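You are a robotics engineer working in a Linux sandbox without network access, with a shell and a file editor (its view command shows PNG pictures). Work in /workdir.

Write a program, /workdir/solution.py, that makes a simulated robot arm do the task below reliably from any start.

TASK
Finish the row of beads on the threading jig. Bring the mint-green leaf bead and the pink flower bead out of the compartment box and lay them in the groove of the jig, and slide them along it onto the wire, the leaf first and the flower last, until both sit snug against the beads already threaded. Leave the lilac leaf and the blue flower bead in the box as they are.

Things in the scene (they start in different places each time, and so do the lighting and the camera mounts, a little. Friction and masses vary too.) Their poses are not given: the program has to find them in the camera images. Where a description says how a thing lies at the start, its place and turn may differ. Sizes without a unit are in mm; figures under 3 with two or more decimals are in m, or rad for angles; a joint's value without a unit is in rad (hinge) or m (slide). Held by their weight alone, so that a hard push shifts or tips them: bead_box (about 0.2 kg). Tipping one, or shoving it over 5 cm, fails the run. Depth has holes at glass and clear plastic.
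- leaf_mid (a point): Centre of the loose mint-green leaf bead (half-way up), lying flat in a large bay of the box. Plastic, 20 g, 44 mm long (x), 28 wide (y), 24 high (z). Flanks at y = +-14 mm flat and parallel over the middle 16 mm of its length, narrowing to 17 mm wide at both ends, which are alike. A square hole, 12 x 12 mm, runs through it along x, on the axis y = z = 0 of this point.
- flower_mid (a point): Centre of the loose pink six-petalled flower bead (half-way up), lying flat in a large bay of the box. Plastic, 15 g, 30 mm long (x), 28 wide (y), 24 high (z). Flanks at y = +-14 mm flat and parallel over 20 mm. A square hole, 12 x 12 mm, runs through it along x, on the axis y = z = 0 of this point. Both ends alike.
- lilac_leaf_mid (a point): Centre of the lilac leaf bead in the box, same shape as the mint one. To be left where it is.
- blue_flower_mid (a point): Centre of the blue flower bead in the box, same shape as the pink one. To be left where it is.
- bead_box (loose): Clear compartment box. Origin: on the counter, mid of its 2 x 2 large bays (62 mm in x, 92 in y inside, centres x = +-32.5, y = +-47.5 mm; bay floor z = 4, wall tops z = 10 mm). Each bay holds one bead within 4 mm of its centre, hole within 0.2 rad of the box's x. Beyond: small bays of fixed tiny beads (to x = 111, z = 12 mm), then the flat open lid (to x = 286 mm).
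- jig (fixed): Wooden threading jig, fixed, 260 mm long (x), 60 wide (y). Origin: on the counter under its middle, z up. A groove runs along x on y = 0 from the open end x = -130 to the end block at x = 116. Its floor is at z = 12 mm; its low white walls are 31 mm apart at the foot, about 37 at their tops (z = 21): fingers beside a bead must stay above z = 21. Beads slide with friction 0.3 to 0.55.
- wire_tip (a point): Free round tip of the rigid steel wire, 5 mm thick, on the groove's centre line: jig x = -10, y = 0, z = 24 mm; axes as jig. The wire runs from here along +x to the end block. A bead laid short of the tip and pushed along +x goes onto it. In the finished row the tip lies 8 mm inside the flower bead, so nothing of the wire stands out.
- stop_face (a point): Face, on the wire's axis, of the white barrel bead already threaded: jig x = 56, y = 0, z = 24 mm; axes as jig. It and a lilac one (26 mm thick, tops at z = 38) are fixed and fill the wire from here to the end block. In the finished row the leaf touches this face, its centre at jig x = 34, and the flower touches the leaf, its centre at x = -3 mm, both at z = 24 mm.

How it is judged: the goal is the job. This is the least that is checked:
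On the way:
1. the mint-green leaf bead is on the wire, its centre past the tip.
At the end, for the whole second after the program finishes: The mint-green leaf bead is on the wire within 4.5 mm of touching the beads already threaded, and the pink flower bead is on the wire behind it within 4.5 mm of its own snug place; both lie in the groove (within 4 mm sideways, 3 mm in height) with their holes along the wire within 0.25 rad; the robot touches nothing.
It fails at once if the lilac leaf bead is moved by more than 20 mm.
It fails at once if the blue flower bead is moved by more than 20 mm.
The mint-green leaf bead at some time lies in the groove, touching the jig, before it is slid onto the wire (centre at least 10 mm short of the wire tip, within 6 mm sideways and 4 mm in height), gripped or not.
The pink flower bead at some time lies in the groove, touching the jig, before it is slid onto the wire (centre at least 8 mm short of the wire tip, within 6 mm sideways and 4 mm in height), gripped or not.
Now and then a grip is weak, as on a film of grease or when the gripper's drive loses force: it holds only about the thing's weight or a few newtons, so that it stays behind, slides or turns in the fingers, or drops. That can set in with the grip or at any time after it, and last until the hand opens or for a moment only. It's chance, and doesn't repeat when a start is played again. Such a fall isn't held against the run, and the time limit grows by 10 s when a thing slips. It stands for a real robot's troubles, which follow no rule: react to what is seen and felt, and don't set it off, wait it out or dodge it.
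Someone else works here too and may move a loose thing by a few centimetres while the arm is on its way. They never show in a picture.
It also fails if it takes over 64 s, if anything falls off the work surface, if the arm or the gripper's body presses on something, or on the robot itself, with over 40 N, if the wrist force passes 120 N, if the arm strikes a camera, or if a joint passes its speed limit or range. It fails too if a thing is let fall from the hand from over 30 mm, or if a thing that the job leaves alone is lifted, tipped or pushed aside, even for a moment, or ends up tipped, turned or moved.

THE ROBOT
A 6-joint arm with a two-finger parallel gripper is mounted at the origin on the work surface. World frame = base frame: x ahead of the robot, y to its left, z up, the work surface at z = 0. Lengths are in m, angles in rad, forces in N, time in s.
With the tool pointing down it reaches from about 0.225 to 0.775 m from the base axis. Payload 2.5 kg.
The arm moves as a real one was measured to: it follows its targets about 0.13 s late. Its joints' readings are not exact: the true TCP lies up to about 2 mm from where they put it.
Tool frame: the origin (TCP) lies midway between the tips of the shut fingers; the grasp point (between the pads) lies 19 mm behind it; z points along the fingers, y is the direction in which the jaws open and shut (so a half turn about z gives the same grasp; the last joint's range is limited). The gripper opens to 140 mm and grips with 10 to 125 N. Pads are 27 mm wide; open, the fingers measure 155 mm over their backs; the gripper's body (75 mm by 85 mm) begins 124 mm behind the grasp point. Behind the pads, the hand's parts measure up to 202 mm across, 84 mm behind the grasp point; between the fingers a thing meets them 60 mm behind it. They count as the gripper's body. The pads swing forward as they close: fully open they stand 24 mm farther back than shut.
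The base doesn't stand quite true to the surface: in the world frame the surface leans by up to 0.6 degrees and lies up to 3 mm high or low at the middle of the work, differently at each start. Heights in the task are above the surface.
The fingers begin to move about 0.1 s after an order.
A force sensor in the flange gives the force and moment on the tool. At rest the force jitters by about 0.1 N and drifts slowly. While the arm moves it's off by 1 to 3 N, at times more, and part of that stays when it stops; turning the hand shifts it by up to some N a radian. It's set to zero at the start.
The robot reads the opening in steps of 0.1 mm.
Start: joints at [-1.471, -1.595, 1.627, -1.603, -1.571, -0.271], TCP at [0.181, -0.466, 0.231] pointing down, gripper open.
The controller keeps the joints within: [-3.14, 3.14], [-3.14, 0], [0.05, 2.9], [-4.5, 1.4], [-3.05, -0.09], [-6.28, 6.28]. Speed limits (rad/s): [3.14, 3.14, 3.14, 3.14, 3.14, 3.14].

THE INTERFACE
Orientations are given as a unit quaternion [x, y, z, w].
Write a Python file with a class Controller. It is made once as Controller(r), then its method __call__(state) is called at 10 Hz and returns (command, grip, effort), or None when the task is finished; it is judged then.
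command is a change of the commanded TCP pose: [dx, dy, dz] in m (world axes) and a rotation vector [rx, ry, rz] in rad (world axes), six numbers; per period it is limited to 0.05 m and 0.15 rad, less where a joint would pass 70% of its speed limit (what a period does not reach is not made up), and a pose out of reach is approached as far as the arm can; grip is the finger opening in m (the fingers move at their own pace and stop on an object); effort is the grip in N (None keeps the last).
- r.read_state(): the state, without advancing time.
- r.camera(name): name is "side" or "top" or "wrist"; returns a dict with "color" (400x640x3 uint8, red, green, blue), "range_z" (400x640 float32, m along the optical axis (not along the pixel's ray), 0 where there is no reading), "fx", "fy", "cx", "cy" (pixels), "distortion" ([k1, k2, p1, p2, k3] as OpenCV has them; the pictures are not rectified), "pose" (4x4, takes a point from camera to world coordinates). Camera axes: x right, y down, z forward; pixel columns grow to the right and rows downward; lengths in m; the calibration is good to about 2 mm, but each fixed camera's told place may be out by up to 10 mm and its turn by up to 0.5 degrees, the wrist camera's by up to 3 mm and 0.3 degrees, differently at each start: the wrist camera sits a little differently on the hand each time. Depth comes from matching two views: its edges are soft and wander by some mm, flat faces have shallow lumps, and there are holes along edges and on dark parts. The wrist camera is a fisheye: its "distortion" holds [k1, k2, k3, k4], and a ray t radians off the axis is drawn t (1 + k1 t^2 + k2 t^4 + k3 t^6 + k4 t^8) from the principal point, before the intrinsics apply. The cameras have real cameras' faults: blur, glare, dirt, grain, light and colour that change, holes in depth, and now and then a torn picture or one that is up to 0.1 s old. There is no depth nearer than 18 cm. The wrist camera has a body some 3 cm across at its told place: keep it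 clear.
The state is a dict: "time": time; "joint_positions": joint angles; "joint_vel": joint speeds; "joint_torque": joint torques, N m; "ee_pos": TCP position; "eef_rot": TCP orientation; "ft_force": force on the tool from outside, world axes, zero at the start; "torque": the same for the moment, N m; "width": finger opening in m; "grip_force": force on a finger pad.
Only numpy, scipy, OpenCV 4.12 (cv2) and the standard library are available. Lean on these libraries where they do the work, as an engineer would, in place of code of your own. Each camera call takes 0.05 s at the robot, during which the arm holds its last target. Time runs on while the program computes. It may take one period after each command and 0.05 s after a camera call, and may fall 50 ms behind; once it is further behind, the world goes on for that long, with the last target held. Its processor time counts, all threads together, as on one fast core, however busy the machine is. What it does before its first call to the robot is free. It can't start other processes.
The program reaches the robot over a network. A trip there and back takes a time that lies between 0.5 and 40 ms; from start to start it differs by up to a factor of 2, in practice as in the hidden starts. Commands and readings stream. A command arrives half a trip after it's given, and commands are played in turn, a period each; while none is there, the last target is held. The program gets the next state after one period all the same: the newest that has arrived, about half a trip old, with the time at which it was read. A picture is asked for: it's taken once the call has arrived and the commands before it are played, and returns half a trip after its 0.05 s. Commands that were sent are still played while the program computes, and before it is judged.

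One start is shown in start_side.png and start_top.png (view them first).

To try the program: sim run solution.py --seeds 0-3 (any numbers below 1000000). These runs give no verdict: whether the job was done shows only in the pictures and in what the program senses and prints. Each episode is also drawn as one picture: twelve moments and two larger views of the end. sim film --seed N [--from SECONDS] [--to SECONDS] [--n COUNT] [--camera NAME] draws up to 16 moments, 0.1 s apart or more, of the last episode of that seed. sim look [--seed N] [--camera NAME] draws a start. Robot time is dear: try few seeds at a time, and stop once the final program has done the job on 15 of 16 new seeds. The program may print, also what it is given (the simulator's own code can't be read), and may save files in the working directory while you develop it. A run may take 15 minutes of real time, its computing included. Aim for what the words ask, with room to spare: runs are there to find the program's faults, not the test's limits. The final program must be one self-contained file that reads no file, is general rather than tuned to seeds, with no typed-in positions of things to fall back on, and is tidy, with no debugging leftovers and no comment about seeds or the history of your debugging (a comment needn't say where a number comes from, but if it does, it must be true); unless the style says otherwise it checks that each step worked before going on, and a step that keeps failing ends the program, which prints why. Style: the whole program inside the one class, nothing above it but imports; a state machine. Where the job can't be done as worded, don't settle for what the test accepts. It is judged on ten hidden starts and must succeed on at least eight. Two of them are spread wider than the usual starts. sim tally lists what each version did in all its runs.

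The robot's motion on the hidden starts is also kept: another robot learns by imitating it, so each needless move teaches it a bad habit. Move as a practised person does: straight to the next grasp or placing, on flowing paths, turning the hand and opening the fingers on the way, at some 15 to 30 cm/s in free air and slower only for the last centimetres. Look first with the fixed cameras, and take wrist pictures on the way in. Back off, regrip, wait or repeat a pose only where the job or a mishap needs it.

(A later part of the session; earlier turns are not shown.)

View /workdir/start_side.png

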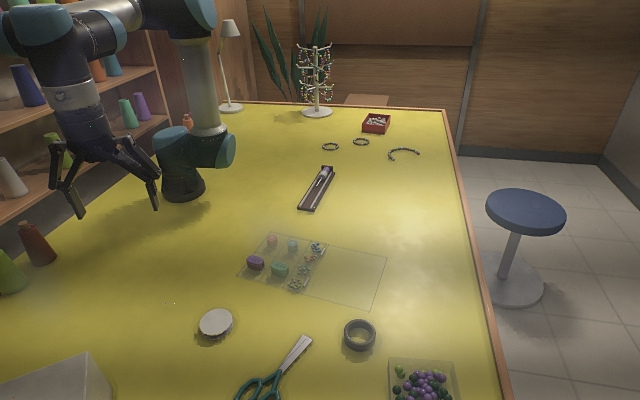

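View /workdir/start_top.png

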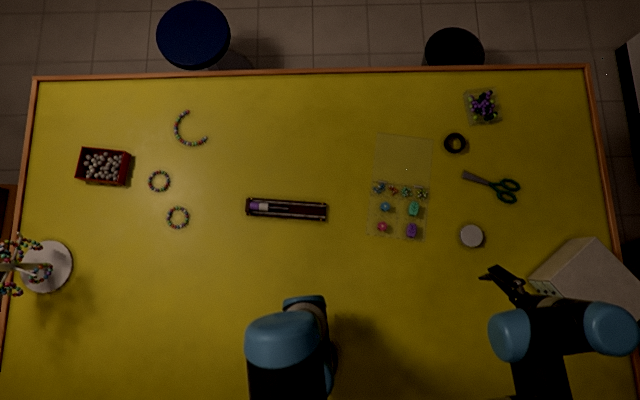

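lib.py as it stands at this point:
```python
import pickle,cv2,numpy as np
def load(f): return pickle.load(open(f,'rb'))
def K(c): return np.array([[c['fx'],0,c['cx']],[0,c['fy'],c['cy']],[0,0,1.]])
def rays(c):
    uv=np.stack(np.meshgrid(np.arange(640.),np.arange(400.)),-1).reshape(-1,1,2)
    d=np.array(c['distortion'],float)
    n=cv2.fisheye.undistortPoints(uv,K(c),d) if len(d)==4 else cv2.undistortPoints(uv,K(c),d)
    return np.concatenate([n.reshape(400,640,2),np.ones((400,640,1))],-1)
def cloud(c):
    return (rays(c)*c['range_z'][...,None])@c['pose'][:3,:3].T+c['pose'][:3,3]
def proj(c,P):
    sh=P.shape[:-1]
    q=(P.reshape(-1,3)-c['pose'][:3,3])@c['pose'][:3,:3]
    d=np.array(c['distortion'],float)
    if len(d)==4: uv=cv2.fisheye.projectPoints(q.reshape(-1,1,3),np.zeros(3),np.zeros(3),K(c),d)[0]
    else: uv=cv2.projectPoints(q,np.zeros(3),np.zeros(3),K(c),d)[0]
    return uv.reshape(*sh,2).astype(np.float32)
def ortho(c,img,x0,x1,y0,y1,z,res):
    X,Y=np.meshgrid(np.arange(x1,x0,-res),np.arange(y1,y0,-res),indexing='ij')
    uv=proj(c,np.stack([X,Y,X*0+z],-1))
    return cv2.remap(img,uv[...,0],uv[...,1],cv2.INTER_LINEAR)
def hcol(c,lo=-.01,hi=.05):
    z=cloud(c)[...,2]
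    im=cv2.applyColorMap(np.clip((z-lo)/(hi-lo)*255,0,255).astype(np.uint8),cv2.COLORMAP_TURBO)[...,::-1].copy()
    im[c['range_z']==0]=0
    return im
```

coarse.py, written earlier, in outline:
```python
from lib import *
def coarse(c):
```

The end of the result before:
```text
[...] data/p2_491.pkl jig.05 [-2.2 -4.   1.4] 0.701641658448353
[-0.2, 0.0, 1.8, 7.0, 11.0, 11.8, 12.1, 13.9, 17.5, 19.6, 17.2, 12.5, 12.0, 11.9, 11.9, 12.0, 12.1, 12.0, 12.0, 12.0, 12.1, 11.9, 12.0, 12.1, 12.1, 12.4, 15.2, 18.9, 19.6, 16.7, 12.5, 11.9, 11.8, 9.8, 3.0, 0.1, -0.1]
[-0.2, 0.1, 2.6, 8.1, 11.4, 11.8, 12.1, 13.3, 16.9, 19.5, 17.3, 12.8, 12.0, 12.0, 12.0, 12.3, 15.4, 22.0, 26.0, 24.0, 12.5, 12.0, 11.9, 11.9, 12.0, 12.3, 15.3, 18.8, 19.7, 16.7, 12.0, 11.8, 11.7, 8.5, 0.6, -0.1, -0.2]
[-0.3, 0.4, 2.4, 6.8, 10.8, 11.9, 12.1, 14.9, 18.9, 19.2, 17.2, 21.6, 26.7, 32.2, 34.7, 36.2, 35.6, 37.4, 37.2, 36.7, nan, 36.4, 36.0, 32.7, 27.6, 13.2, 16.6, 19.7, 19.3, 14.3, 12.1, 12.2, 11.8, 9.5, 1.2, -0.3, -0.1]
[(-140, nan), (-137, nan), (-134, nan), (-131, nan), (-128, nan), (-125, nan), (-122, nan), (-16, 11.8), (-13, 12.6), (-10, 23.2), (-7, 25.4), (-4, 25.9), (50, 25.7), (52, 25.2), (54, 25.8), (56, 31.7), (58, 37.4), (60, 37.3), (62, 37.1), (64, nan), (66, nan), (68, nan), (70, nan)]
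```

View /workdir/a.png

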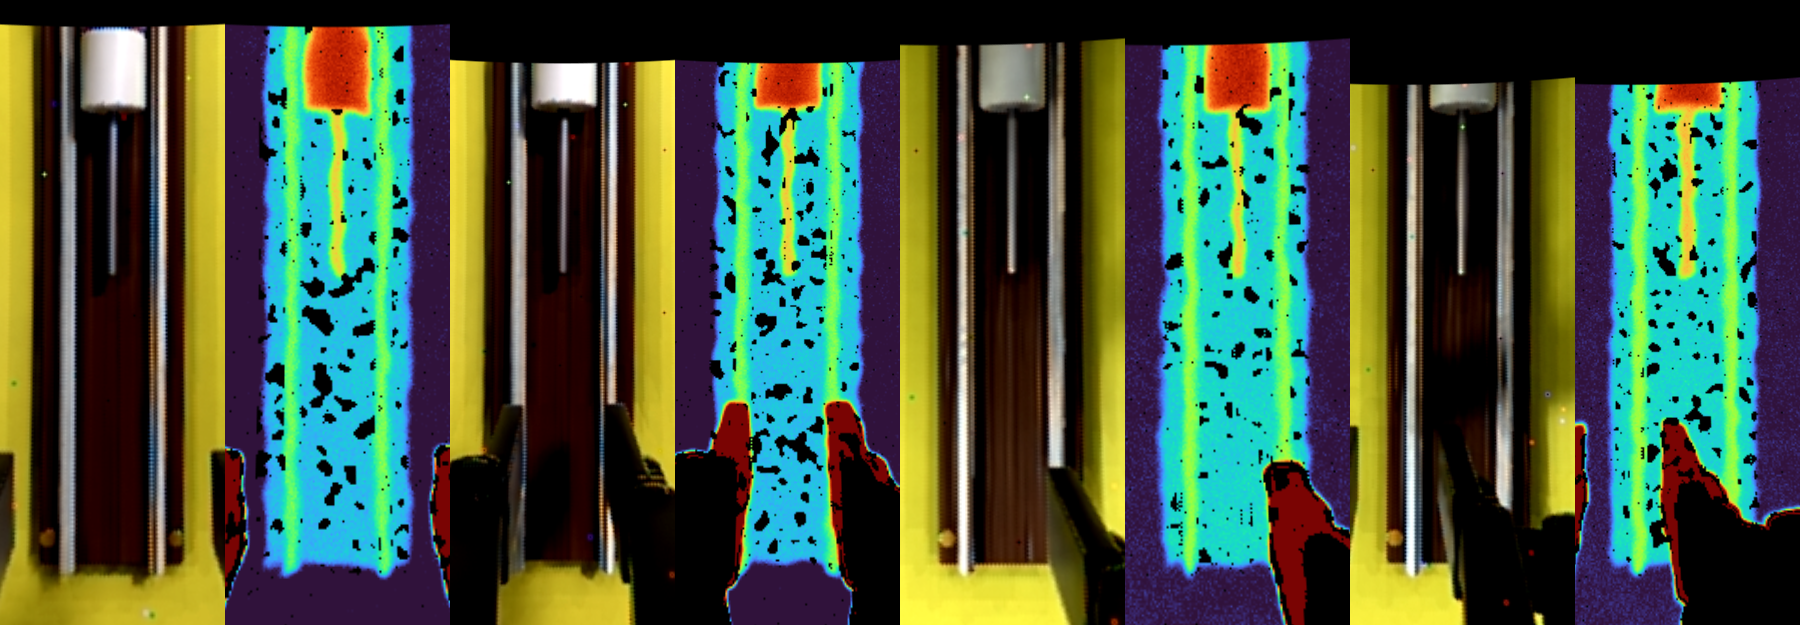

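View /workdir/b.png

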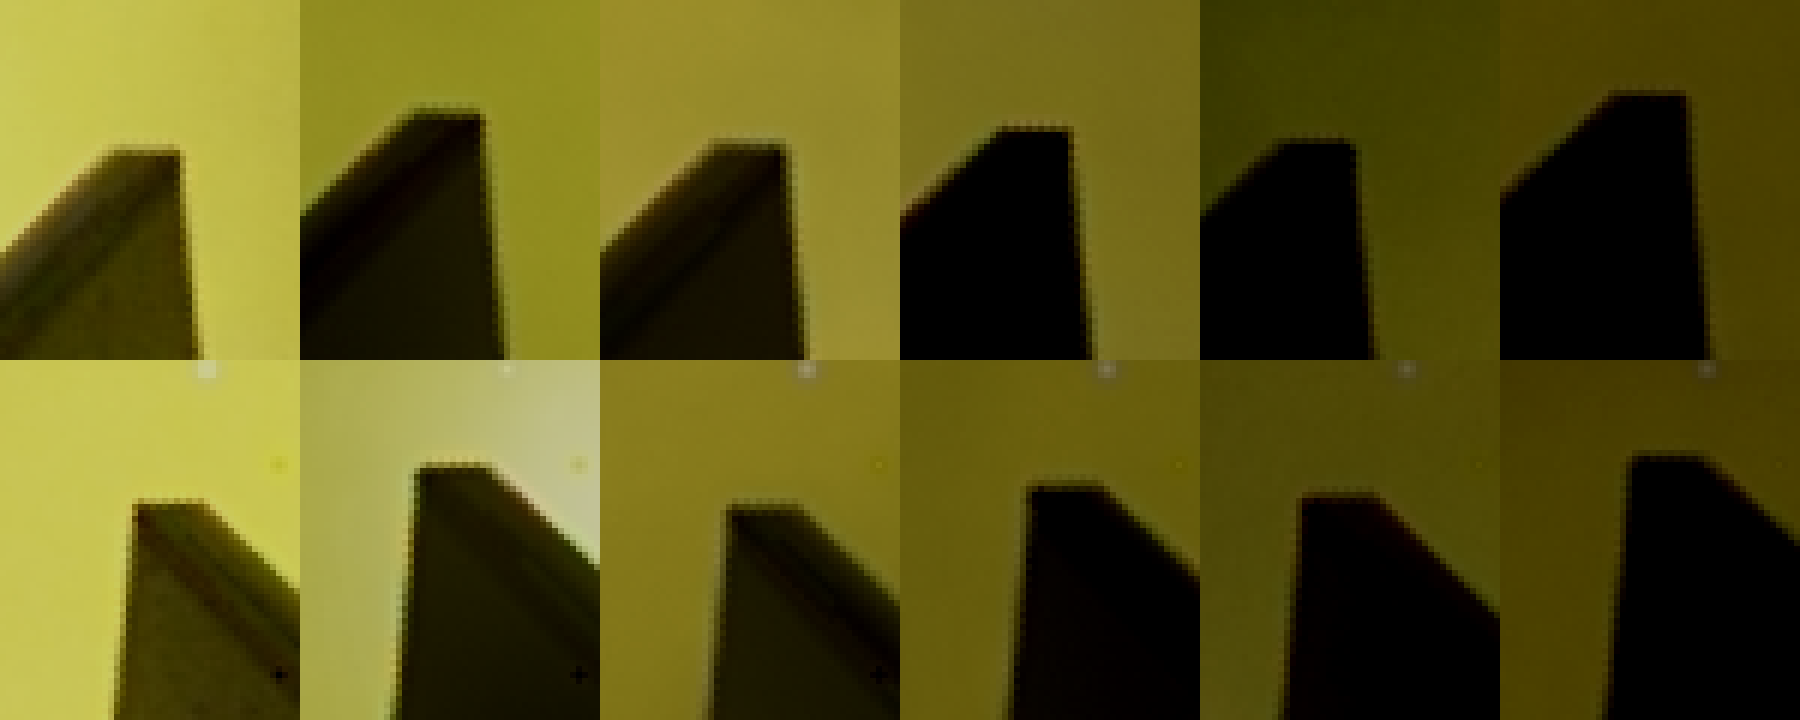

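```bash
cd /workdir; cat > v.py <<'E'
from lib import *
from coarse import *
import glob
def stats(c,tag):
    pl,o=coarse(c)
    P=cloud(c); t=np.median(c['color'][(c['range_z']>0)&(abs(P[...,2])<.02)&(P[...,0]>.3)&(abs(P[...,1])<.5)],0)
    b=[q for q in o if q['hole']>(.3 if 'w' not in tag else .03) and q['h']>.016 and .018<q['L']<.06 and q['xy'][0]<.72]
    r=t[0]/t[1]
    out=[]
    for q in b:
        hs=[cv2.cvtColor((q['rgb']*g/255).astype(np.float32).reshape(1,1,3),cv2.COLOR_RGB2HSV)[0,0] for g in (np.ones(3),np.array([1/r,1,r]))]
        out.append((int(hs[1][0]),int(hs[0][0]),round(float(hs[1][1]),2),int(hs[1][2]*255)))
    print(tag,t,sorted(out))
for n in ('top','side','wrist'):
  for k in range(6): stats(load(f'data/start_{k}.pkl')[n],n)
for f in sorted(glob.glob('data/p2_*')):
  for nm,c,s0,s1 in load(f)['pics'][1:5]: stats(c,'w')
E
python3 v.py
```

```text
top [139. 132.  35.] [(160, 153, 0.47, 127), (201, 198, 0.54, 116), (260, 267, 0.48, 117), (335, 341, 0.52, 112)]
top [120. 106.  15.] [(155, 139, 0.52, 105), (199, 183, 0.39, 96), (265, 287, 0.51, 87), (346, 355, 0.53, 95)]
top [125. 113.  19.] [(154, 142, 0.53, 94), (198, 191, 0.58, 85), (263, 279, 0.52, 89), (339, 347, 0.58, 95)]
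top [143. 129.  31.] [(163, 149, 0.49, 106), (205, 200, 0.52, 108), (259, 273, 0.54, 100), (332, 343, 0.55, 94)]
top [163. 154.  46.] [(159, 151, 0.45, 156), (203, 199, 0.46, 137), (264, 274, 0.44, 151), (333, 341, 0.46, 151)]
top [171. 167.  61.] [(170, 166, 0.44, 181), (207, 206, 0.5, 166), (257, 260, 0.48, 165), (329, 333, 0.46, 153)]
side [180. 164.  79.] [(9, 12, 0.43, 110), (106, 87, 0.33, 115), (170, 86, 0.13, 83), (350, 11, 0.14, 96)]
side [139. 113.  43.] [(90, 39, 0.12, 66), (353, 7, 0.36, 79)]
side [176. 160.  91.] [(141, 110, 0.29, 120), (191, 162, 0.26, 113), (295, 343, 0.16, 86), (350, 1, 0.32, 105)]
side [169. 148.  64.] [(6, 11, 0.43, 101), (125, 96, 0.34, 99), (187, 139, 0.27, 89), (314, 357, 0.18, 78)]
side [181. 175.  82.] [(4, 6, 0.42, 132), (6, 12, 0.16, 110), (111, 105, 0.38, 134), (133, 120, 0.23, 107)]
side [240. 224. 118.] [(117, 98, 0.27, 154), (145, 113, 0.22, 147), (318, 345, 0.18, 126), (356, 2, 0.41, 160)]
wrist [201. 199.  90.] [(180, 178, 0.28, 182), (281, 285, 0.26, 181), (335, 338, 0.27, 186)]
wrist [124. 120.  22.] [(180, 177, 0.6, 64), (287, 294, 0.5, 44), (355, 356, 0.9, 50)]
wrist [160. 146.  40.] [(188, 175, 0.44, 111), (353, 0, 0.46, 119)]
wrist [125. 114.  27.] [(202, 196, 0.52, 115), (334, 347, 0.42, 113)]
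wrist [43. 43.  0.] [(179, 179, 1.0, 17), (355, 355, 0.8, 56)]
wrist [81. 71.  1.] [(115, 112, 0.87, 36), (266, 281, 0.71, 54), (340, 348, 0.72, 64)]
w [147. 136.  36.] [(57, 52, 0.71, 104), (168, 158, 0.5, 124), (205, 202, 0.62, 141), (258, 268, 0.55, 129), (324, 334, 0.57, 122)]
w [168. 158.  49.] [(49, 46, 1.0, 42), (58, 53, 0.65, 105), (60, 54, 0.53, 82), (164, 156, 0.48, 131), (204, 201, 0.57, 170), (260, 268, 0.51, 155), (326, 334, 0.56, 148)]
w [114. 103.  20.] [(58, 51, 0.79, 84), (60, 53, 0.79, 85), (167, 156, 0.59, 90), (207, 203, 0.75, 100), (258, 268, 0.61, 97), (321, 332, 0.68, 82)]
w [141. 128.  33.] [(57, 50, 0.7, 59), (59, 53, 1.0, 51), (60, 52, 0.72, 101), (168, 157, 0.55, 118), (208, 205, 0.7, 128), (258, 270, 0.56, 127), (324, 334, 0.64, 93)]
w [153. 149.  40.] [(70, 59, 0.15, 203), (157, 154, 0.47, 169), (181, 177, 0.38, 125), (263, 268, 0.41, 143), (332, 335, 0.51, 159)]
w [151. 148.  39.] [(60, 58, 0.7, 158), (333, 336, 0.49, 163)]
w [176. 172.  54.] [(153, 150, 0.47, 163), (161, 80, 0.03, 184), (196, 194, 0.53, 147), (265, 269, 0.39, 140), (332, 335, 0.54, 158)]
w [179. 176.  57.] [(53, 53, 1.0, 67), (57, 56, 0.72, 118), (59, 58, 0.55, 173), (60, 59, 0.84, 107), (151, 149, 0.48, 155), (197, 196, 0.54, 148), (333, 335, 0.55, 156)]
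```

```bash
cd /workdir; cat > solution.py <<'E'
from itertools import combinations
from types import SimpleNamespace

import cv2
import numpy as np
from scipy import ndimage
from scipy.optimize import least_squares
from scipy.spatial.transform import Rotation


class Controller:
    """Threads the mint leaf, then the pink flower, onto the wire of the jig.

    A state machine. Each state is a generator that yields once a period and
    returns the name of the next state:

        survey -> reach -> grip -> carry -> lay -> slide -> release -> reach ... -> leave

    A bead that is lost leads to `search`; one that lies wrong leads from
    `release` back to `reach`. Poses of the hand are (x, y, z, yaw), pointing down.
    """

    DT = 0.1
    MAX_MISHAPS = 6                      # per bead

    # Motion.
    SPEED, CLIMB, TURN = 0.28, 0.16, 1.3
    ACCEL, TURN_ACCEL = 0.55, 3.0
    SLIDE_SPEED = 0.07
    CRUISE = 0.065                       # fingertips over the surface when travelling

    # Hand.
    OPEN, SHUT, EMPTY = 0.054, 0.014, 0.021
    EFFORT = 25.0
    PAD_CORNERS = ((0.0135, -0.07, -0.024), (0.0135, 0.07, -0.024))   # tool frame, fully open
    BITE = 0.011                         # fingertips below the top of a gripped bead

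    # Beads and jig.
    BEAD_WIDTH, BEAD_HEIGHT = 0.028, 0.024
    FLOOR, WALL_TOP, WIRE_TIP = 0.012, 0.021, -0.010
    MAP_ORIGIN, MAP_CELL = np.array([-0.2, -0.1]), 0.0005

    def __init__(self, r):
        cv2.setNumThreads(1)
        self.r = r
        self.todo = [
            SimpleNamespace(name="leaf", hue=(115, 183), length=0.044, lobes=2, snug=0.034),
            SimpleNamespace(name="flower", hue=(298, 360), length=0.030, lobes=6, snug=-0.003),
        ]
        self.jig_map = self._jig_relief()
        self.rays = {}
        self.eye_shift = np.zeros(3)     # correction of the wrist camera's place, camera axes
        self.mount = np.eye(4)           # wrist camera in the tool frame
        self.plane = None                # surface: z = plane . (x, y, 1)
        self.jig = None                  # x, y, yaw
        self.jig_plane = None            # the surface at the jig, once the jig is measured closely
        self.held = None                 # the gripped bead relative to the hand
        self.mishaps = 0
        self.now = self.cmd = None
        self.vel = np.zeros(4)
        self.opening = self.OPEN
        self.state = "survey"
        self.run = self._survey()

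    def __call__(self, state):
        self.now = state
        if self.cmd is None:
            self.cmd = self._hand()
        before = self.cmd.copy()
        while self.state not in ("done", "failed"):
            try:
                next(self.run)
            except StopIteration as stop:
                self._enter(stop.value)
                continue
            step = self.cmd - before
            return np.r_[step[:3], 0.0, 0.0, step[3]], self.opening, self.EFFORT
        return None

    def _enter(self, state):
        self.state = state
        if state not in ("done", "failed"):
            self.run = getattr(self, "_" + state)()

    def _fail(self, why):
        print(f"Stopped in '{self.state}': {why}.")
        return "failed"

    def _mishap(self, what, remedy):
        """Names the state that deals with a mishap, or gives up after too many."""
        self.mishaps += 1
        if self.mishaps > self.MAX_MISHAPS:
            return self._fail(f"the {self.bead.name} keeps failing, last: {what}")
        print(f"{self.now['time']:.1f} s, {self.bead.name}: {what}.")
        return remedy

    @property
    def bead(self):
        return self.todo[0]

    # ------------------------------------------------------------------ states

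    def _survey(self):
        """Finds the beads and the jig roughly, with a fixed camera."""
        self._calibrate_wrist()
        for camera in ("top", "top", "side", "top", "side", "top"):
            view = self._look(camera)
            if self._spot_beads(view) and self._spot_jig(view):
                self.plane = view.plane
                return "reach"
            yield
        return self._fail("the box of beads or the jig is not to be seen")

    def _reach(self):
        """Flies to the bead, tracks it on the way in and lowers the fingers around it."""
        bead = self.bead
        self.opening = self.OPEN
        clear = min(self.cmd[2] + 0.018, self._surface(self.cmd) + 0.045)
        marks, sure, misses, calm = [0.10, 0.02], False, 0, 0.0
        while True:
            goal = self._grasp_pose()
            gap = self._gap(goal)
            due = gap < marks[0] if marks else self._gap(goal, self._hand()) < 0.008
            if due and not sure:
                marks = [m for m in marks if m < gap]
                view = self._look("wrist")
                seen = self._find_bead(view)
                if seen is None:
                    misses += 1
                    if misses > 4:
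                        return self._mishap("not where it was seen", "search")
                else:
                    sure = gap < 0.008 and np.linalg.norm(seen.centre - bead.pose.centre) < 0.003
                    bead.pose, self.plane = seen, view.plane
                    goal = self._grasp_pose()
            hover = goal[2] + self.BITE + 0.014
            if self._hand()[2] > hover - 0.005:
                calm = self._force()[2]
            elif sure and self._force()[2] - calm > 10:
                self.vel[:] = 0
                self.cmd[2] = self._hand()[2]
                return self._mishap("a finger landed on something", "search")
            if sure and abs(self._hand()[2] - goal[2]) < 0.003 and self._gap(goal) < 0.001:
                return "grip"
            clear = self._arc(goal, hover, clear, land=sure)
            yield

    def _grip(self):
        """Closes the fingers and checks that they hold the bead by its flanks."""
        goal = self._grasp_pose()
        self.opening = self.SHUT
        width = self.now["width"]
        for tick in range(15):
            self._steer(goal)
            yield
            width, last = self.now["width"], width
            if tick >= 2 and abs(width - last) < 0.0005:
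                break
        if width < self.EMPTY:
            return self._mishap("the fingers closed on nothing", "search")
        pose = self.bead.pose
        self.held = self._in_hand(pose, self.cmd)
        return "slide" if self._in_groove(pose) else "carry"

    def _carry(self):
        """Brings the bead over the groove, measuring the jig and the bead in the hand."""
        clear = min(self.cmd[2] + 0.018, self._surface(self.cmd) + 0.045)
        marks = [0.10, 0.02] if self.jig_plane is None else [0.02]
        sure, looks = False, 0
        while True:
            if self.now["width"] < self.EMPTY:
                return self._lost("slipped out of the fingers")
            goal = self._groove_pose(self._lay_x())
            gap = self._gap(goal)
            due = gap < marks[0] if marks else self._gap(goal, self._hand()) < 0.008
            if due and not sure:
                marks = [m for m in marks if m < gap]
                view = self._look("wrist")
                self._update_held(view)
                if self.jig_plane is None:
                    self._update_jig(view, close=gap < 0.008)
                sure = self.jig_plane is not None
                looks += 1
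                if looks > 12:
                    return self._fail("the groove cannot be made out")
                goal = self._groove_pose(self._lay_x())
            hover = goal[2] + 0.022
            clear = self._arc(goal + [0, 0, 0.001, 0], hover, clear, land=sure)
            yield
            if sure and self.cmd[2] < hover - 0.002 and self._gap(goal) < 0.001:
                return "lay"

    def _lay(self):
        """Lowers the bead until it touches the floor of the groove."""
        goal = self._groove_pose(self._lay_x())
        calm = [self._force()]
        while self.cmd[2] > goal[2] - 0.002:
            if self.now["width"] < self.EMPTY:
                return self._lost("slipped out of the fingers")
            above = self._hand()[2] - goal[2]
            if above > 0.002:
                calm.append(self._force())
            if (self._force() - np.median(calm[-5:], axis=0))[2] > (4 if above < 0.003 else 8):
                break
            sink = np.clip(4 * (self.cmd[2] - goal[2]), 0.005, 0.08)
            self._steer(goal - [0, 0, 0.003, 0], climb=sink)
            yield
        self.vel[:] = 0
        self.cmd[2] = self._hand()[2]
        if self.held.tilt > 0.15 or self.cmd[2] - goal[2] > 0.004:
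            return self._mishap("not level in the groove", "release")
        self.calm = np.median(calm[-5:], axis=0)
        return "slide"

    def _slide(self):
        """Slides the bead along the groove and onto the wire until it meets the row."""
        end = self._groove_pose(self.bead.snug)
        along, across = self._axes(self.jig[2])
        trim = np.array([0.0, 0.0, self.cmd[2] - self._surface(self.cmd) - end[2] + self._surface(end), 0.0])
        while True:
            if self.now["width"] < self.EMPTY:
                return self._lost("stayed behind in the groove")
            force = self._force() - self.calm
            left = (end - self.cmd)[:2] @ along
            short = (end - self._hand())[:2] @ along
            if -force[:2] @ along > (4 if short < 0.003 else 12) or left < -0.002:
                break
            side, up = force[:2] @ across, force[2]
            trim[:2] += across * np.clip(5e-5 * (side - np.clip(side, -3, 3)), -3e-4, 3e-4)
            trim[2] += np.clip(5e-5 * (up - 4), 0, 3e-4)
            speed = min(np.clip(4 * left, 0.006, self.SLIDE_SPEED), self.vel[:2] @ along + 0.03)
            goal = end + trim
            goal[:2] -= along * (left - speed * self.DT)
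            goal[2] += self._surface(goal) - self._surface(end)
            self.vel = (goal - self.cmd) / self.DT
            self.cmd = goal
            yield
        self.vel[:] = 0
        self.cmd[:2] -= along * (short - left)
        return "release"

    def _release(self):
        """Lets go and checks that the bead sits snug on the wire."""
        self.opening = self.OPEN
        self.bead.pose = self._held_pose()
        for _ in range(10):
            yield
            if self.now["width"] > 0.036:
                break
        for _ in range(4):
            seen = self._find_bead(self._look("wrist"))
            if seen is not None:
                break
            yield
        else:
            return self._mishap("not seen after letting go", "search")
        self.bead.pose = seen
        short = self.bead.snug - self._on_jig(seen.centre)[0]
        if short > 0.0025 or not self._in_groove(seen):
            return self._mishap(f"not snug, {short * 1000:.0f} mm short", "reach")
        self.todo.pop(0)
        self.mishaps = 0
        return "reach" if self.todo else "leave"

    def _search(self):
        """Looks for a lost bead: from over the place of its loss, then from higher up."""
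        self.opening = self.OPEN
        place = self.bead.pose.centre
        for height in (0.09, 0.22):
            goal = np.r_[place[:2], self._surface(place) + height, self.cmd[3]]
            while np.linalg.norm((goal - self._hand())[:3]) > 0.01:
                low = self.cmd[2] < self._surface(self.cmd) + 0.04
                self._steer(np.r_[self.cmd[:2], goal[2:]] if low else goal)
                yield
            for camera in ("wrist", "wrist", "side", "top"):
                view = self._look(camera)
                seen = self._find_bead(view, rough=camera != "wrist")
                if seen is not None:
                    self.bead.pose = seen
                    return "reach"
                self._steer(goal)
                yield
        return self._fail(f"the {self.bead.name} is nowhere to be seen")

    def _leave(self):
        """Lifts the hand clear of the finished row."""
        goal = self.cmd + [0, 0, 0.05, 0]
        while goal[2] - self._hand()[2] > 0.003:
            self._steer(goal)
            yield
        print("Both beads are on the wire.")
        return "done"

    def _lost(self, what):
        self.bead.pose = self._held_pose()
        return self._mishap(what, "search")

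    # ---------------------------------------------------------------- geometry

    @staticmethod
    def _axes(yaw):
        """Rows: the unit vectors along and across a heading."""
        return np.array([[np.cos(yaw), np.sin(yaw)], [-np.sin(yaw), np.cos(yaw)]])

    @staticmethod
    def _nearest(angle, to, period=2 * np.pi):
        return angle - period * np.round((angle - to) / period)

    def _hand(self):
        ahead = Rotation.from_quat(self.now["eef_rot"]).as_matrix()[:, 0]
        yaw = np.arctan2(ahead[1], ahead[0])
        return np.r_[self.now["ee_pos"], yaw if self.cmd is None else self._nearest(yaw, self.cmd[3])]

    def _force(self):
        return np.asarray(self.now["ft_force"])

    def _gap(self, goal, start=None):
        return np.linalg.norm((goal - (self.cmd if start is None else start))[:2])

    def _surface(self, point, plane=None):
        return (self.plane if plane is None else plane) @ np.r_[point[:2], 1.0]

    def _on_jig(self, point):
        return self._axes(self.jig[2]) @ (point[:2] - self.jig[:2])

    def _in_groove(self, pose):
        if self.jig_plane is None:
            return False
        x, y = self._on_jig(pose.centre)
        rise = pose.centre[2] - self._surface(pose.centre, self.jig_plane) - self.FLOOR - self.BEAD_HEIGHT / 2
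        skew = self._nearest(pose.yaw - self.jig[2], 0, np.pi)
        return -0.12 < x < 0.04 and abs(y) < 0.004 and rise < 0.005 and abs(skew) < 0.25 and pose.tilt < 0.15

    def _grasp_pose(self):
        """Of the two like grasps, the one with the least turning on to the jig."""
        pose = self.bead.pose
        ahead = self._nearest(self.jig[2], self.cmd[3])
        yaw = self._nearest(pose.yaw, (self.cmd[3] + ahead) / 2, np.pi)
        return np.r_[pose.centre[:2], pose.centre[2] + self.BEAD_HEIGHT / 2 - self.BITE, yaw]

    def _lay_x(self):
        return self.WIRE_TIP - self.bead.length / 2 - 0.014

    def _groove_pose(self, x):
        """The hand's pose with the held bead on the floor of the groove at jig x."""
        xy = self.jig[:2] + (x - self.held.ahead) * self._axes(self.jig[2])[0]
        z = self._surface(xy, self.jig_plane) + self.FLOOR + self.held.below
        return np.r_[xy, z, self._nearest(self.jig[2], self.cmd[3])]

    def _in_hand(self, pose, hand):
        ahead, aside = self._axes(hand[3]) @ (pose.centre - hand[:3])[:2]
        drop = hand[2] - pose.centre[2]
        below = drop + (self.BEAD_HEIGHT * np.cos(pose.tilt) + self.bead.length * np.sin(pose.tilt)) / 2
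        return SimpleNamespace(ahead=ahead, aside=aside, drop=drop, below=below, tilt=pose.tilt)

    def _held_pose(self):
        hand = self._hand()
        centre = hand[:3] + np.r_[self.held.ahead * self._axes(hand[3])[0], -self.held.drop]
        return SimpleNamespace(centre=centre, yaw=hand[3], tilt=self.held.tilt)

    # ------------------------------------------------------------------ motion

    def _steer(self, goal, climb=None):
        """Moves the commanded pose one period toward the goal, braking in time."""
        error = goal - self.cmd
        travel = max(self._gap(goal) / self.SPEED, 0.3)
        turn = min(self.TURN, 0.2 + abs(error[3]) / travel)
        for part, top, accel in ((slice(0, 2), self.SPEED, self.ACCEL),
                                 (slice(2, 3), climb or self.CLIMB, self.ACCEL),
                                 (slice(3, 4), turn, self.TURN_ACCEL)):
            distance, notch = np.linalg.norm(error[part]), accel * self.DT
            braking = notch * (np.sqrt(0.25 + 2 * distance / (notch * self.DT)) - 0.5)
            speed = min(top, braking, distance / self.DT)
            change = error[part] * speed / max(distance, 1e-9) - self.vel[part]
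            self.vel[part] += change * min(1.0, 1.3 * notch / max(np.linalg.norm(change), 1e-9))
        self.cmd = self.cmd + self.vel * self.DT

    def _arc(self, goal, hover, clear, land):
        """One period of a flight: up to `clear`, across, down to `hover`, and on if `land`.

        Returns the height that is still to be cleared.
        """
        gap = self._gap(goal)
        cruise = max(self._surface(goal) + self.CRUISE, hover)
        glide = np.clip(self.cmd[2] - cruise, 0, 0.35 * max(gap - 0.06, 0))
        aim = goal.copy()
        if not (land and gap < 0.005 and abs(goal[3] - self.cmd[3]) < 0.05):
            aim[2] = hover + (cruise - hover) * min(gap / 0.06, 1) + glide
            if self.cmd[2] < clear:
                aim = np.r_[self.cmd[:2], max(aim[2], clear + 0.005), self.cmd[3]]
        self._steer(aim)
        return clear if self.cmd[2] < clear else -np.inf

    # ------------------------------------------------------------------ vision

    @staticmethod
    def _undistort(shot, pixels):
        """Rays (x, y, 1) in camera axes through pixels (column, row)."""
        matrix = np.array([[shot["fx"], 0, shot["cx"]], [0, shot["fy"], shot["cy"]], [0, 0, 1.0]])
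        lens = np.asarray(shot["distortion"], float)
        undistort = cv2.fisheye.undistortPoints if len(lens) == 4 else cv2.undistortPoints
        flat = undistort(np.asarray(pixels, float).reshape(-1, 1, 2), matrix, lens)
        return np.c_[flat.reshape(-1, 2), np.ones(len(flat))]

    def _pixel_rays(self, camera, shot):
        if camera not in self.rays:
            rows, cols = shot["range_z"].shape
            grid = np.stack(np.meshgrid(np.arange(-1, cols // 4 + 1), np.arange(-1, rows // 4 + 1)), -1)
            coarse = self._undistort(shot, 4 * grid + 1.5).reshape(*grid.shape[:2], 3)
            fine = cv2.resize(coarse.astype(np.float32), None, fx=4, fy=4)
            self.rays[camera] = fine[4:-4, 4:-4].copy()
        return self.rays[camera]

    def _calibrate_wrist(self):
        """Corrects the wrist camera's place from where the open pads' corners appear."""
        tool = np.eye(4)
        tool[:3, :3] = Rotation.from_quat(self.now["eef_rot"]).as_matrix()
        tool[:3, 3] = self.now["ee_pos"]
        for _ in range(3):
            shot = self.r.camera("wrist")
            self.mount = np.linalg.inv(tool) @ shot["pose"]
            corners = (np.array(self.PAD_CORNERS) - self.mount[:3, 3]) @ self.mount[:3, :3]
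            rays = self._pixel_rays("wrist", shot)
            lhs, rhs, match = [], [], 1.0
            for corner in corners:
                off = np.abs(rays[..., 0] - corner[0] / corner[2]) + np.abs(rays[..., 1] - corner[1] / corner[2])
                row, col = np.unravel_index(off.argmin(), off.shape)
                window = shot["color"][row - 20:row + 20, col - 20:col + 20, 1]
                pattern = np.full((40, 40), 255, np.uint8)
                pattern[20:, slice(20, 40) if corner[0] > 0 else slice(0, 20)] = 0
                score = cv2.matchTemplate(cv2.resize(window, None, fx=4, fy=4), pattern, cv2.TM_CCOEFF)
                _, _, _, (u, v) = cv2.minMaxLoc(score)
                patch = cv2.resize(window, None, fx=4, fy=4)[v:v + 40, u:u + 40]
                match = min(match, cv2.matchTemplate(patch, pattern, cv2.TM_CCOEFF_NORMED)[0, 0])
                ray = self._undistort(shot, [(col - 15.5 + u / 4, row - 15.5 + v / 4)])[0]
                across = np.array([[1, 0, -ray[0]], [0, 1, -ray[1]]])
                lhs.append(across)
                rhs.append(across @ corner)
            shift = np.linalg.lstsq(np.vstack(lhs), np.concatenate(rhs), rcond=None)[0]
            if match > 0.75 and np.abs(shift).max() < 0.007:
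                self.eye_shift = shift
                return
        print("The fingertips are unclear; the wrist camera's told place is used.")

    def _look(self, camera):
        """Takes a picture and turns it into world points, heights over the surface and hues."""
        shot = self.r.camera(camera)
        pose, depth = np.asarray(shot["pose"]), shot["range_z"]
        eye = pose[:3, 3] + (pose[:3, :3] @ self.eye_shift if camera == "wrist" else 0)
        rays = self._pixel_rays(camera, shot)
        points = cv2.transform(rays * depth[..., None], np.c_[pose[:3, :3], eye])
        valid = depth > 0
        sample, colours = points[::6, ::6], shot["color"][::6, ::6]
        radius = np.hypot(sample[..., 0], sample[..., 1])
        near = valid[::6, ::6] & (np.abs(sample[..., 2]) < 0.03) & (radius > 0.25) & (radius < 0.85)
        plane = self._fit_plane(sample[near], (0.012, 0.006, 0.004 if camera == "wrist" else 0.006))
        height = cv2.transform(points, np.array([[-plane[0], -plane[1], 1, -plane[2]]]))
        height[~valid] = -1
        red, green, _ = np.median(colours[near], axis=0) + 1
        balance = np.diag([green / red, 1, red / green])      # the counter is as red as it is green
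        colour = cv2.transform(cv2.medianBlur(shot["color"], 3).astype(np.float32), balance)
        hue, saturation, value = cv2.split(cv2.cvtColor(colour, cv2.COLOR_RGB2HSV))
        tool = pose @ np.linalg.inv(self.mount)
        return SimpleNamespace(
            eye=eye, turn=pose[:3, :3], rays=rays, points=points, valid=valid, plane=plane, height=height,
            pixel=depth / shot["fx"], colour=colour, hue=hue, vivid=(saturation > 0.15) & (saturation * value > 6),
            hand=np.r_[tool[:3, 3], np.arctan2(tool[1, 0], tool[0, 0])])

    @staticmethod
    def _fit_plane(points, bands):
        """z = plane . (x, y, 1), fitted to the points in ever narrower bands around it."""
        terms = np.c_[points[:, :2], np.ones(len(points))].astype(float)
        plane = np.array([0, 0, np.median(points[:, 2])])
        for band in bands:
            keep = np.abs(terms @ plane - points[:, 2]) < band
            if keep.sum() > 10:
                plane = np.linalg.lstsq(terms[keep], points[keep, 2], rcond=None)[0]
        return plane

    @staticmethod
    def _blobs(mask, least):
        """Pixel indices of each connected patch of at least `least` pixels."""
        _, labels, stats, _ = cv2.connectedComponentsWithStats(mask.astype(np.uint8), connectivity=4)
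        for label in np.flatnonzero(stats[1:, 4] >= least) + 1:
            left, top, width, height, _ = stats[label]
            rows, cols = np.nonzero(labels[top:top + height, left:left + width] == label)
            yield rows + top, cols + left

    @staticmethod
    def _rectangle(xy):
        """Centre, length, width and heading of the smallest rectangle around points."""
        centre, (length, width), degrees = cv2.minAreaRect(np.float32(xy))
        if length < width:
            length, width, degrees = width, length, degrees + 90
        return np.array(centre), length, width, np.radians(degrees)

    def _spot_beads(self, view):
        """The four beads are islands in the depth hole of the box; hue tells them apart."""
        clear = cv2.blur((~view.valid).astype(np.float32), (21, 21))
        islands = []
        for blob in self._blobs((view.height > 0.016) & (view.height < 0.045), 15):
            if clear[blob].mean() > 0.35 and np.sum(view.pixel[blob] ** 2) < 0.0025:
                colour = np.median(view.colour[blob], axis=0).reshape(1, 1, 3)
                hue = cv2.cvtColor(colour, cv2.COLOR_RGB2HSV)[0, 0, 0]
                islands.append((*view.points[blob].mean(axis=0)[:2], hue, len(blob[0])))
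        islands.sort(key=lambda island: -island[3])
        for four in map(np.array, combinations(islands[:8], 4)):
            spans = sorted((four[i, :2] - four[j, :2] for i, j in combinations(range(4), 2)), key=np.linalg.norm)
            if np.abs(np.linalg.norm(spans, axis=1) - np.repeat([0.065, 0.095, 0.115], 2)).max() > 0.018:
                continue
            spans = np.array(spans) @ [1, 1j]
            box_yaw = np.angle(np.sum(spans[:2] ** 2) - np.sum(spans[2:4] ** 2)) / 2
            for bead in self.todo:
                xy = four[np.abs(self._nearest(four[:, 2] - np.mean(bead.hue), 0, 360)).argmin(), :2]
                centre = np.r_[xy, self._surface(xy, view.plane) + 0.004 + self.BEAD_HEIGHT / 2]
                bead.pose = SimpleNamespace(centre=centre, yaw=box_yaw, tilt=0.0)
            return True
        return False

    def _spot_jig(self, view):
        """The jig is a raised bar of the right size; its taller end is +x."""
        raised = ((view.height > 0.007) & (view.height < 0.06)).astype(np.uint8)
        raised = cv2.morphologyEx(raised, cv2.MORPH_OPEN, np.ones((2, 2), np.uint8))
        raised = cv2.morphologyEx(raised, cv2.MORPH_CLOSE, np.ones((5, 5), np.uint8))
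        raised = cv2.morphologyEx(raised, cv2.MORPH_OPEN, np.ones((8, 8), np.uint8))
        for blob in self._blobs(raised, 300):
            height = view.height[blob]
            xy, height = view.points[blob][height > 0.007, :2], height[height > 0.007]
            centre, length, width, yaw = self._rectangle(xy)
            if 0.23 < length < 0.30 and 0.045 < width < 0.09 and np.linalg.norm(centre) < 0.85:
                yaw = np.angle(np.sum(((xy - xy.mean(axis=0)) @ [1, 1j]) ** 2)) / 2
                tall = xy[height > np.percentile(height, 90)].mean(axis=0) - centre
                self.jig = np.r_[centre, self._nearest(yaw, np.arctan2(tall[1], tall[0]), np.pi)]
                return True
        return False

    def _find_bead(self, view, expected=None, rough=False):
        """Pose of the current bead from its top face, or None if that is not seen whole."""
        bead = self.bead
        expected = expected or bead.pose
        tint = view.vivid & (view.hue > bead.hue[0]) & (view.hue < bead.hue[1]) & (view.height > 0.016)
        tint = cv2.morphologyEx(tint.astype(np.uint8), cv2.MORPH_CLOSE, np.ones((3, 3), np.uint8))
        found = []
        for blob in self._blobs(tint, 20 if rough else 300):
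            points = view.points[blob][view.valid[blob]]
            area = len(blob[0]) * np.median(view.pixel[blob]) ** 2 / (bead.length * self.BEAD_WIDTH)
            middle = np.median(points, axis=0)
            if not 0.35 < area < 1.7 or np.linalg.norm((middle - expected.centre)[:2]) > 0.25:
                continue
            if rough:
                found.append(SimpleNamespace(centre=middle - [0, 0, 0.008], yaw=expected.yaw, tilt=0.0))
            else:
                found.append(self._measure_face(view, blob, points, expected.yaw))
        found = [pose for pose in found if pose is not None]
        return min(found, key=lambda pose: np.linalg.norm(pose.centre - expected.centre), default=None)

    def _measure_face(self, view, blob, points, yaw_hint):
        bead = self.bead
        plane = self._fit_plane(points, (0.006, 0.003, 0.002, 0.0015, 0.0015))
        upward = np.array([-plane[0], -plane[1], 1.0])
        on_top = ~view.valid[blob] | (view.points[blob] @ upward - plane[2] > -0.003)
        mask = np.zeros(view.valid.shape, np.uint8)
        mask[blob[0][on_top], blob[1][on_top]] = 1
        outline = max(cv2.findContours(mask, cv2.RETR_EXTERNAL, cv2.CHAIN_APPROX_NONE)[0], key=len)
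        face = np.nonzero(cv2.drawContours(np.zeros_like(mask), [outline], 0, 1, cv2.FILLED))
        rays = view.rays[face] @ view.turn.T
        spots = view.eye + rays * ((plane[2] - view.eye @ upward) / (rays @ upward))[:, None]
        middle = spots.mean(axis=0)
        spokes = (spots - middle)[:, :2] @ [1, 1j]
        yaw = np.angle(np.sum(spokes ** bead.lobes)) / bead.lobes
        yaw = self._nearest(yaw, yaw_hint, 2 * np.pi / bead.lobes)
        length, width = np.ptp(spots[:, :2] @ self._axes(yaw).T, axis=0)
        normal = upward / np.linalg.norm(upward)
        tilt = np.arccos(normal[2])
        return SimpleNamespace(centre=middle - normal * self.BEAD_HEIGHT / 2, yaw=yaw, tilt=tilt,
                               length=length, width=width)

    def _update_held(self, view):
        seen = self._find_bead(view, self._held_pose())
        if seen is not None:
            held = self._in_hand(seen, view.hand)
            if abs(held.ahead) < 0.03 and abs(held.aside) < 0.005 and abs(held.drop) < 0.02:
                self.held = held

    def _jig_relief(self):
        """Height map of the jig in its own frame, softened as the depth pictures are."""
        x, y = np.meshgrid(np.arange(800), np.arange(401), indexing="ij")
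        x, y = x * self.MAP_CELL + self.MAP_ORIGIN[0], np.abs(y * self.MAP_CELL + self.MAP_ORIGIN[1])
        base = (np.abs(x) < 0.13) & (y < 0.03)
        relief = self.FLOOR * base
        relief[base & (y > 0.0165) & (y < 0.021)] = self.WALL_TOP
        for start, radius in ((self.WIRE_TIP, 0.0025), (0.056, 0.013)):
            rod = base & (x > start) & (y <= radius)
            relief[rod] = 0.024 + np.sqrt(radius ** 2 - y[rod] ** 2)
        relief[base & (x > 0.116)] = 0.04
        return cv2.GaussianBlur(relief, None, 0.0012 / self.MAP_CELL)

    def _update_jig(self, view, close):
        """Fits the jig's relief to a wrist picture; two close fits that agree settle it."""
        low = (view.height > -0.005) & (view.height < 0.04) & (view.points[..., 2] < view.hand[2] - 0.015)
        xy, height = view.points[::2, ::2][low[::2, ::2], :2], view.height[::2, ::2][low[::2, ::2]]
        local = (xy - self.jig[:2]) @ self._axes(self.jig[2]).T
        cell, margin = 4 * self.MAP_CELL, 20
        coarse = self.jig_map[::4, ::4].astype(np.float32)
        shape = np.array(coarse.shape) - 2 * margin
        index = np.round((local - self.MAP_ORIGIN) / cell).astype(int) - margin
        inside = np.all((index >= 0) & (index < shape), axis=1)
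        seen, known = np.zeros(shape, np.float32), np.zeros(shape, np.float32)
        seen[tuple(index[inside].T)], known[tuple(index[inside].T)] = height[inside], 1
        cost = cv2.matchTemplate(coarse, seen, cv2.TM_SQDIFF, mask=known)
        offset = (margin - np.array(cv2.minMaxLoc(cost)[2][::-1])) * cell
        on_jig = np.all(np.abs(local - offset + [0.02, 0]) < [0.125, 0.038], axis=1)
        local, height = local[on_jig], height[on_jig]
        if len(local) < 1000:
            return

        def misfit(pose):
            cells = ((local - pose[:2]) @ self._axes(pose[2]).T - self.MAP_ORIGIN) / self.MAP_CELL
            return ndimage.map_coordinates(self.jig_map, cells.T, order=1) - height

        fit = least_squares(misfit, np.r_[offset, 0.0], loss="cauchy", f_scale=0.002,
                            x_scale=[0.001, 0.001, 0.01], xtol=1e-3, ftol=1e-4, max_nfev=15)
        if np.mean(np.abs(fit.fun) < 0.003) < 0.75:
            return
        lift = self._surface(self.jig, view.plane) - self._surface(self.jig)
        self.jig = self.jig + np.r_[fit.x[:2] @ self._axes(self.jig[2]), fit.x[2]]
        self.plane = view.plane
        if close and np.linalg.norm(np.r_[fit.x[:2], lift]) < 0.002:
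            self.jig_plane = view.plane
E
cat > devtail.py <<'E'


import pickle as _pk, time as _tm
_Base = Controller
class _Rec:
    def __init__(s, r, c): s.r, s.c = r, c
    def camera(s, n):
        shot = s.r.camera(n); s.c.pics.append(dict(t=s.c.now['time'], cam=n, shot=shot, state=s.c.state, now=s.c.now, ev=[]))
        return shot
    def read_state(s): return s.r.read_state()
class Controller(_Base):
    def __init__(s, r):
        s.pics, s.log = [], []
        super().__init__(_Rec(r, s))
        s.calm = np.zeros(3)
        np.set_printoptions(precision=1, suppress=True, linewidth=200)
    def _enter(s, st):
        s.trace = getattr(s, 'trace', '') + ' %s@%.1f' % (st, s.now['time']); super()._enter(st)
    def _find_bead(s, view, *a, **k):
        p = super()._find_bead(view, *a, **k)
        s.pics[-1]['ev'].append(('bead', s.bead.name, p and vars(p), view.hand, view.plane)); return p
    def _update_jig(s, view, *a, **k):
        o = super()._update_jig(view, *a, **k)
        s.pics[-1]['ev'].append(('jig', s.jig.copy(), s.jig_plane is not None)); return o
    def hook(s, st): pass
    def __call__(s, st):
        t0 = _tm.process_time()
        out = None
        try:
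            out = super().__call__(st)
            if out is not None: out = s.hook(out) or out
        finally:
            s.log.append(dict(st=st, cmd=s.cmd.copy(), state=s.state, cpu=_tm.process_time() - t0, held=s.held and dict(vars(s.held))))
            if out is None or st['time'] > 70:
                top = s.pics[1]['shot']['pose'][:3, 3] if len(s.pics) > 1 else np.zeros(3)
                tag = '%05d' % (int(abs(top @ [1e5, 3e5, 7e5])) % 100000)
                for n in ('wrist', 'top'): s.r.camera(n)
                _pk.dump(dict(pics=s.pics, log=s.log, eye=s.eye_shift, jig=s.jig, jp=s.jig_plane), open(f'/workdir/data/r_{tag}.pkl', 'wb'))
                print('tag', tag, 'eye', s.eye_shift * 1000, s.trace)
                out = None
        return out
E
cat > off.py <<'E'
import numpy as np,pickle,time,solution
np.set_printoptions(precision=3,suppress=True,linewidth=200)
class R:
    def camera(s,n): return s.d[n]
for k in range(6):
    r=R(); r.d=pickle.load(open(f'data/start_{k}.pkl','rb'))
    c=solution.Controller(r); t=time.time(); c(r.d['st']); t=time.time()-t
    print(k,'%.3f'%t,c.state,c.eye_shift*1000,c.jig,[(b.pose.centre,round(b.pose.yaw,2)) for b in c.todo])
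    v=c._look('side'); print('    side',c._spot_beads(v),c._spot_jig(v),c.jig,[(b.pose.centre,round(b.pose.yaw,2)) for b in c.todo])
for k,f in ((3,'450'),(1,'491')):
    r=R(); r.d=pickle.load(open(f'data/start_{k}.pkl','rb')); c=solution.Controller(r); c(r.d['st'])
    for nm,shot,s0,s1 in pickle.load(open(f'data/p2_{f}.pkl','rb'))['pics'][1:]:
        r.d['wrist']=shot; t=time.time(); v=c._look('wrist'); t1=time.time()
        if 'jig' in nm: c._update_jig(v,True); print(nm,c.jig*1000,c.jig_plane)
        else:
            for i in range(2):
                p=c._find_bead(v); print(nm,c.bead.name,p and (p.centre*1000,np.array([p.yaw,p.tilt,p.length*1000,p.width*1000]))); c.todo.reverse()
        print('   t %.3f %.3f'%(t1-t,time.time()-t1))
E
python3 off.py
```

```text
0 0.139 reach [-2.133 -1.475  1.801] [0.517 0.048 1.72 ] [(array([ 0.447, -0.223,  0.02 ]), np.float64(-0.1)), (array([ 0.504, -0.23 ,  0.02 ]), np.float64(-0.1))]
    side True True [0.52  0.051 1.695] [(array([ 0.441, -0.23 ,  0.02 ]), np.float64(-0.08)), (array([ 0.5  , -0.239,  0.02 ]), np.float64(-0.08))]
1 0.107 reach [-1.449  1.536 -0.445] [0.489 0.091 1.373] [(array([ 0.607, -0.113,  0.011]), np.float64(-0.52)), (array([ 0.557, -0.196,  0.011]), np.float64(-0.52))]
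    side False True [0.504 0.092 1.36 ] [(array([ 0.607, -0.113,  0.011]), np.float64(-0.52)), (array([ 0.557, -0.196,  0.011]), np.float64(-0.52))]
2 0.071 reach [-2.077 -1.584  0.346] [0.643 0.113 1.311] [(array([ 0.62 , -0.328,  0.017]), np.float64(0.12)), (array([ 0.548, -0.241,  0.017]), np.float64(0.12))]
    side True False [0.643 0.113 1.311] [(array([ 0.621, -0.328,  0.014]), np.float64(0.1)), (array([ 0.55 , -0.243,  0.014]), np.float64(0.1))]
3 0.077 reach [-1.385  0.269  2.71 ] [0.45  0.205 1.363] [(array([ 0.484, -0.393,  0.021]), np.float64(0.12)), (array([ 0.472, -0.293,  0.021]), np.float64(0.12))]
    side True True [0.466 0.231 1.347] [(array([ 0.491, -0.388,  0.004]), np.float64(0.13)), (array([ 0.478, -0.288,  0.004]), np.float64(0.13))]
4 0.084 reach [ 0.566 -0.853  0.732] [0.544 0.191 1.522] [(array([ 0.613, -0.147,  0.009]), np.float64(0.11)), (array([ 0.539, -0.062,  0.01 ]), np.float64(0.11))]
    side True True [0.57  0.171 1.51 ] [(array([ 0.626, -0.168,  0.009]), np.float64(0.1)), (array([ 0.551, -0.084,  0.01 ]), np.float64(0.1))]
5 0.072 reach [-2.286  3.012  0.312] [0.43  0.178 1.304] [(array([ 0.569, -0.079,  0.009]), np.float64(0.04)), (array([ 0.502, -0.083,  0.009]), np.float64(0.04))]
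    side True True [0.445 0.186 1.27 ] [(array([ 0.569, -0.088,  0.023]), np.float64(0.06)), (array([ 0.502, -0.091,  0.022]), np.float64(0.06))]
leaf0.12 leaf (array([ 486.709, -389.211,   11.207]), array([ 0.108,  0.004, 45.073, 28.19 ]))
leaf0.12 flower (array([ 474.707, -290.797,   11.113]), array([ 0.255,  0.031, 28.76 , 26.647]))
   t 0.009 0.014
leaf0.05 leaf (array([ 487.096, -389.067,   11.311]), array([ 0.082,  0.014, 45.416, 28.06 ]))
leaf0.05 flower (array([ 474.641, -291.18 ,   11.205]), array([ 0.266,  0.018, 29.103, 27.214]))
   t 0.009 0.018
fl0.12 leaf (array([ 486.705, -388.599,   11.082]), array([ 0.117,  0.018, 43.531, 30.115]))
fl0.12 flower (array([ 474.68 , -290.587,   10.982]), array([ 0.274,  0.015, 29.388, 27.511]))
   t 0.010 0.017
fl0.05 leaf (array([ 486.891, -388.399,   11.319]), array([ 0.124,  0.013, 44.095, 28.558]))
fl0.05 flower (array([ 475.003, -290.332,   11.198]), array([ 0.3  ,  0.008, 28.355, 27.466]))
   t 0.010 0.018
jig.11 [ 451.404  215.011 1369.314] None
   t 0.010 0.063
jig.05 [ 451.093  215.026 1366.871] [ 0.012  0.003 -0.01 ]
   t 0.011 0.053
leaf0.12 leaf (array([ 615.922, -113.091,   16.511]), array([-0.482,  0.009, 43.669, 27.959]))
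leaf0.12 flower (array([ 567.724, -196.037,   16.991]), array([-0.548,  0.025, 27.848, 26.462]))
   t 0.012 0.020
leaf0.05 leaf (array([ 615.886, -113.688,   16.792]), array([-0.484,  0.013, 43.928, 28.257]))
leaf0.05 flower (array([ 567.486, -196.206,   17.118]), array([-0.554,  0.018, 28.697, 26.733]))
   t 0.011 0.020
fl0.12 leaf (array([ 615.316, -113.824,   16.542]), array([-0.525,  0.002, 43.861, 29.018]))
fl0.12 flower (array([ 566.797, -196.511,   16.804]), array([-0.56 ,  0.014, 28.619, 26.213]))
   t 0.011 0.019
fl0.05 leaf (array([ 614.996, -114.33 ,   16.73 ]), array([-0.54 ,  0.006, 44.182, 29.495]))
fl0.05 flower (array([ 566.693, -196.516,   17.056]), array([-0.548,  0.018, 29.162, 26.865]))
   t 0.012 0.021
jig.11 [ 504.403   92.239 1378.55 ] None
   t 0.011 0.053
jig.05 [ 504.176   92.616 1378.873] [-0.002 -0.004  0.002]
   t 0.012 0.038
```

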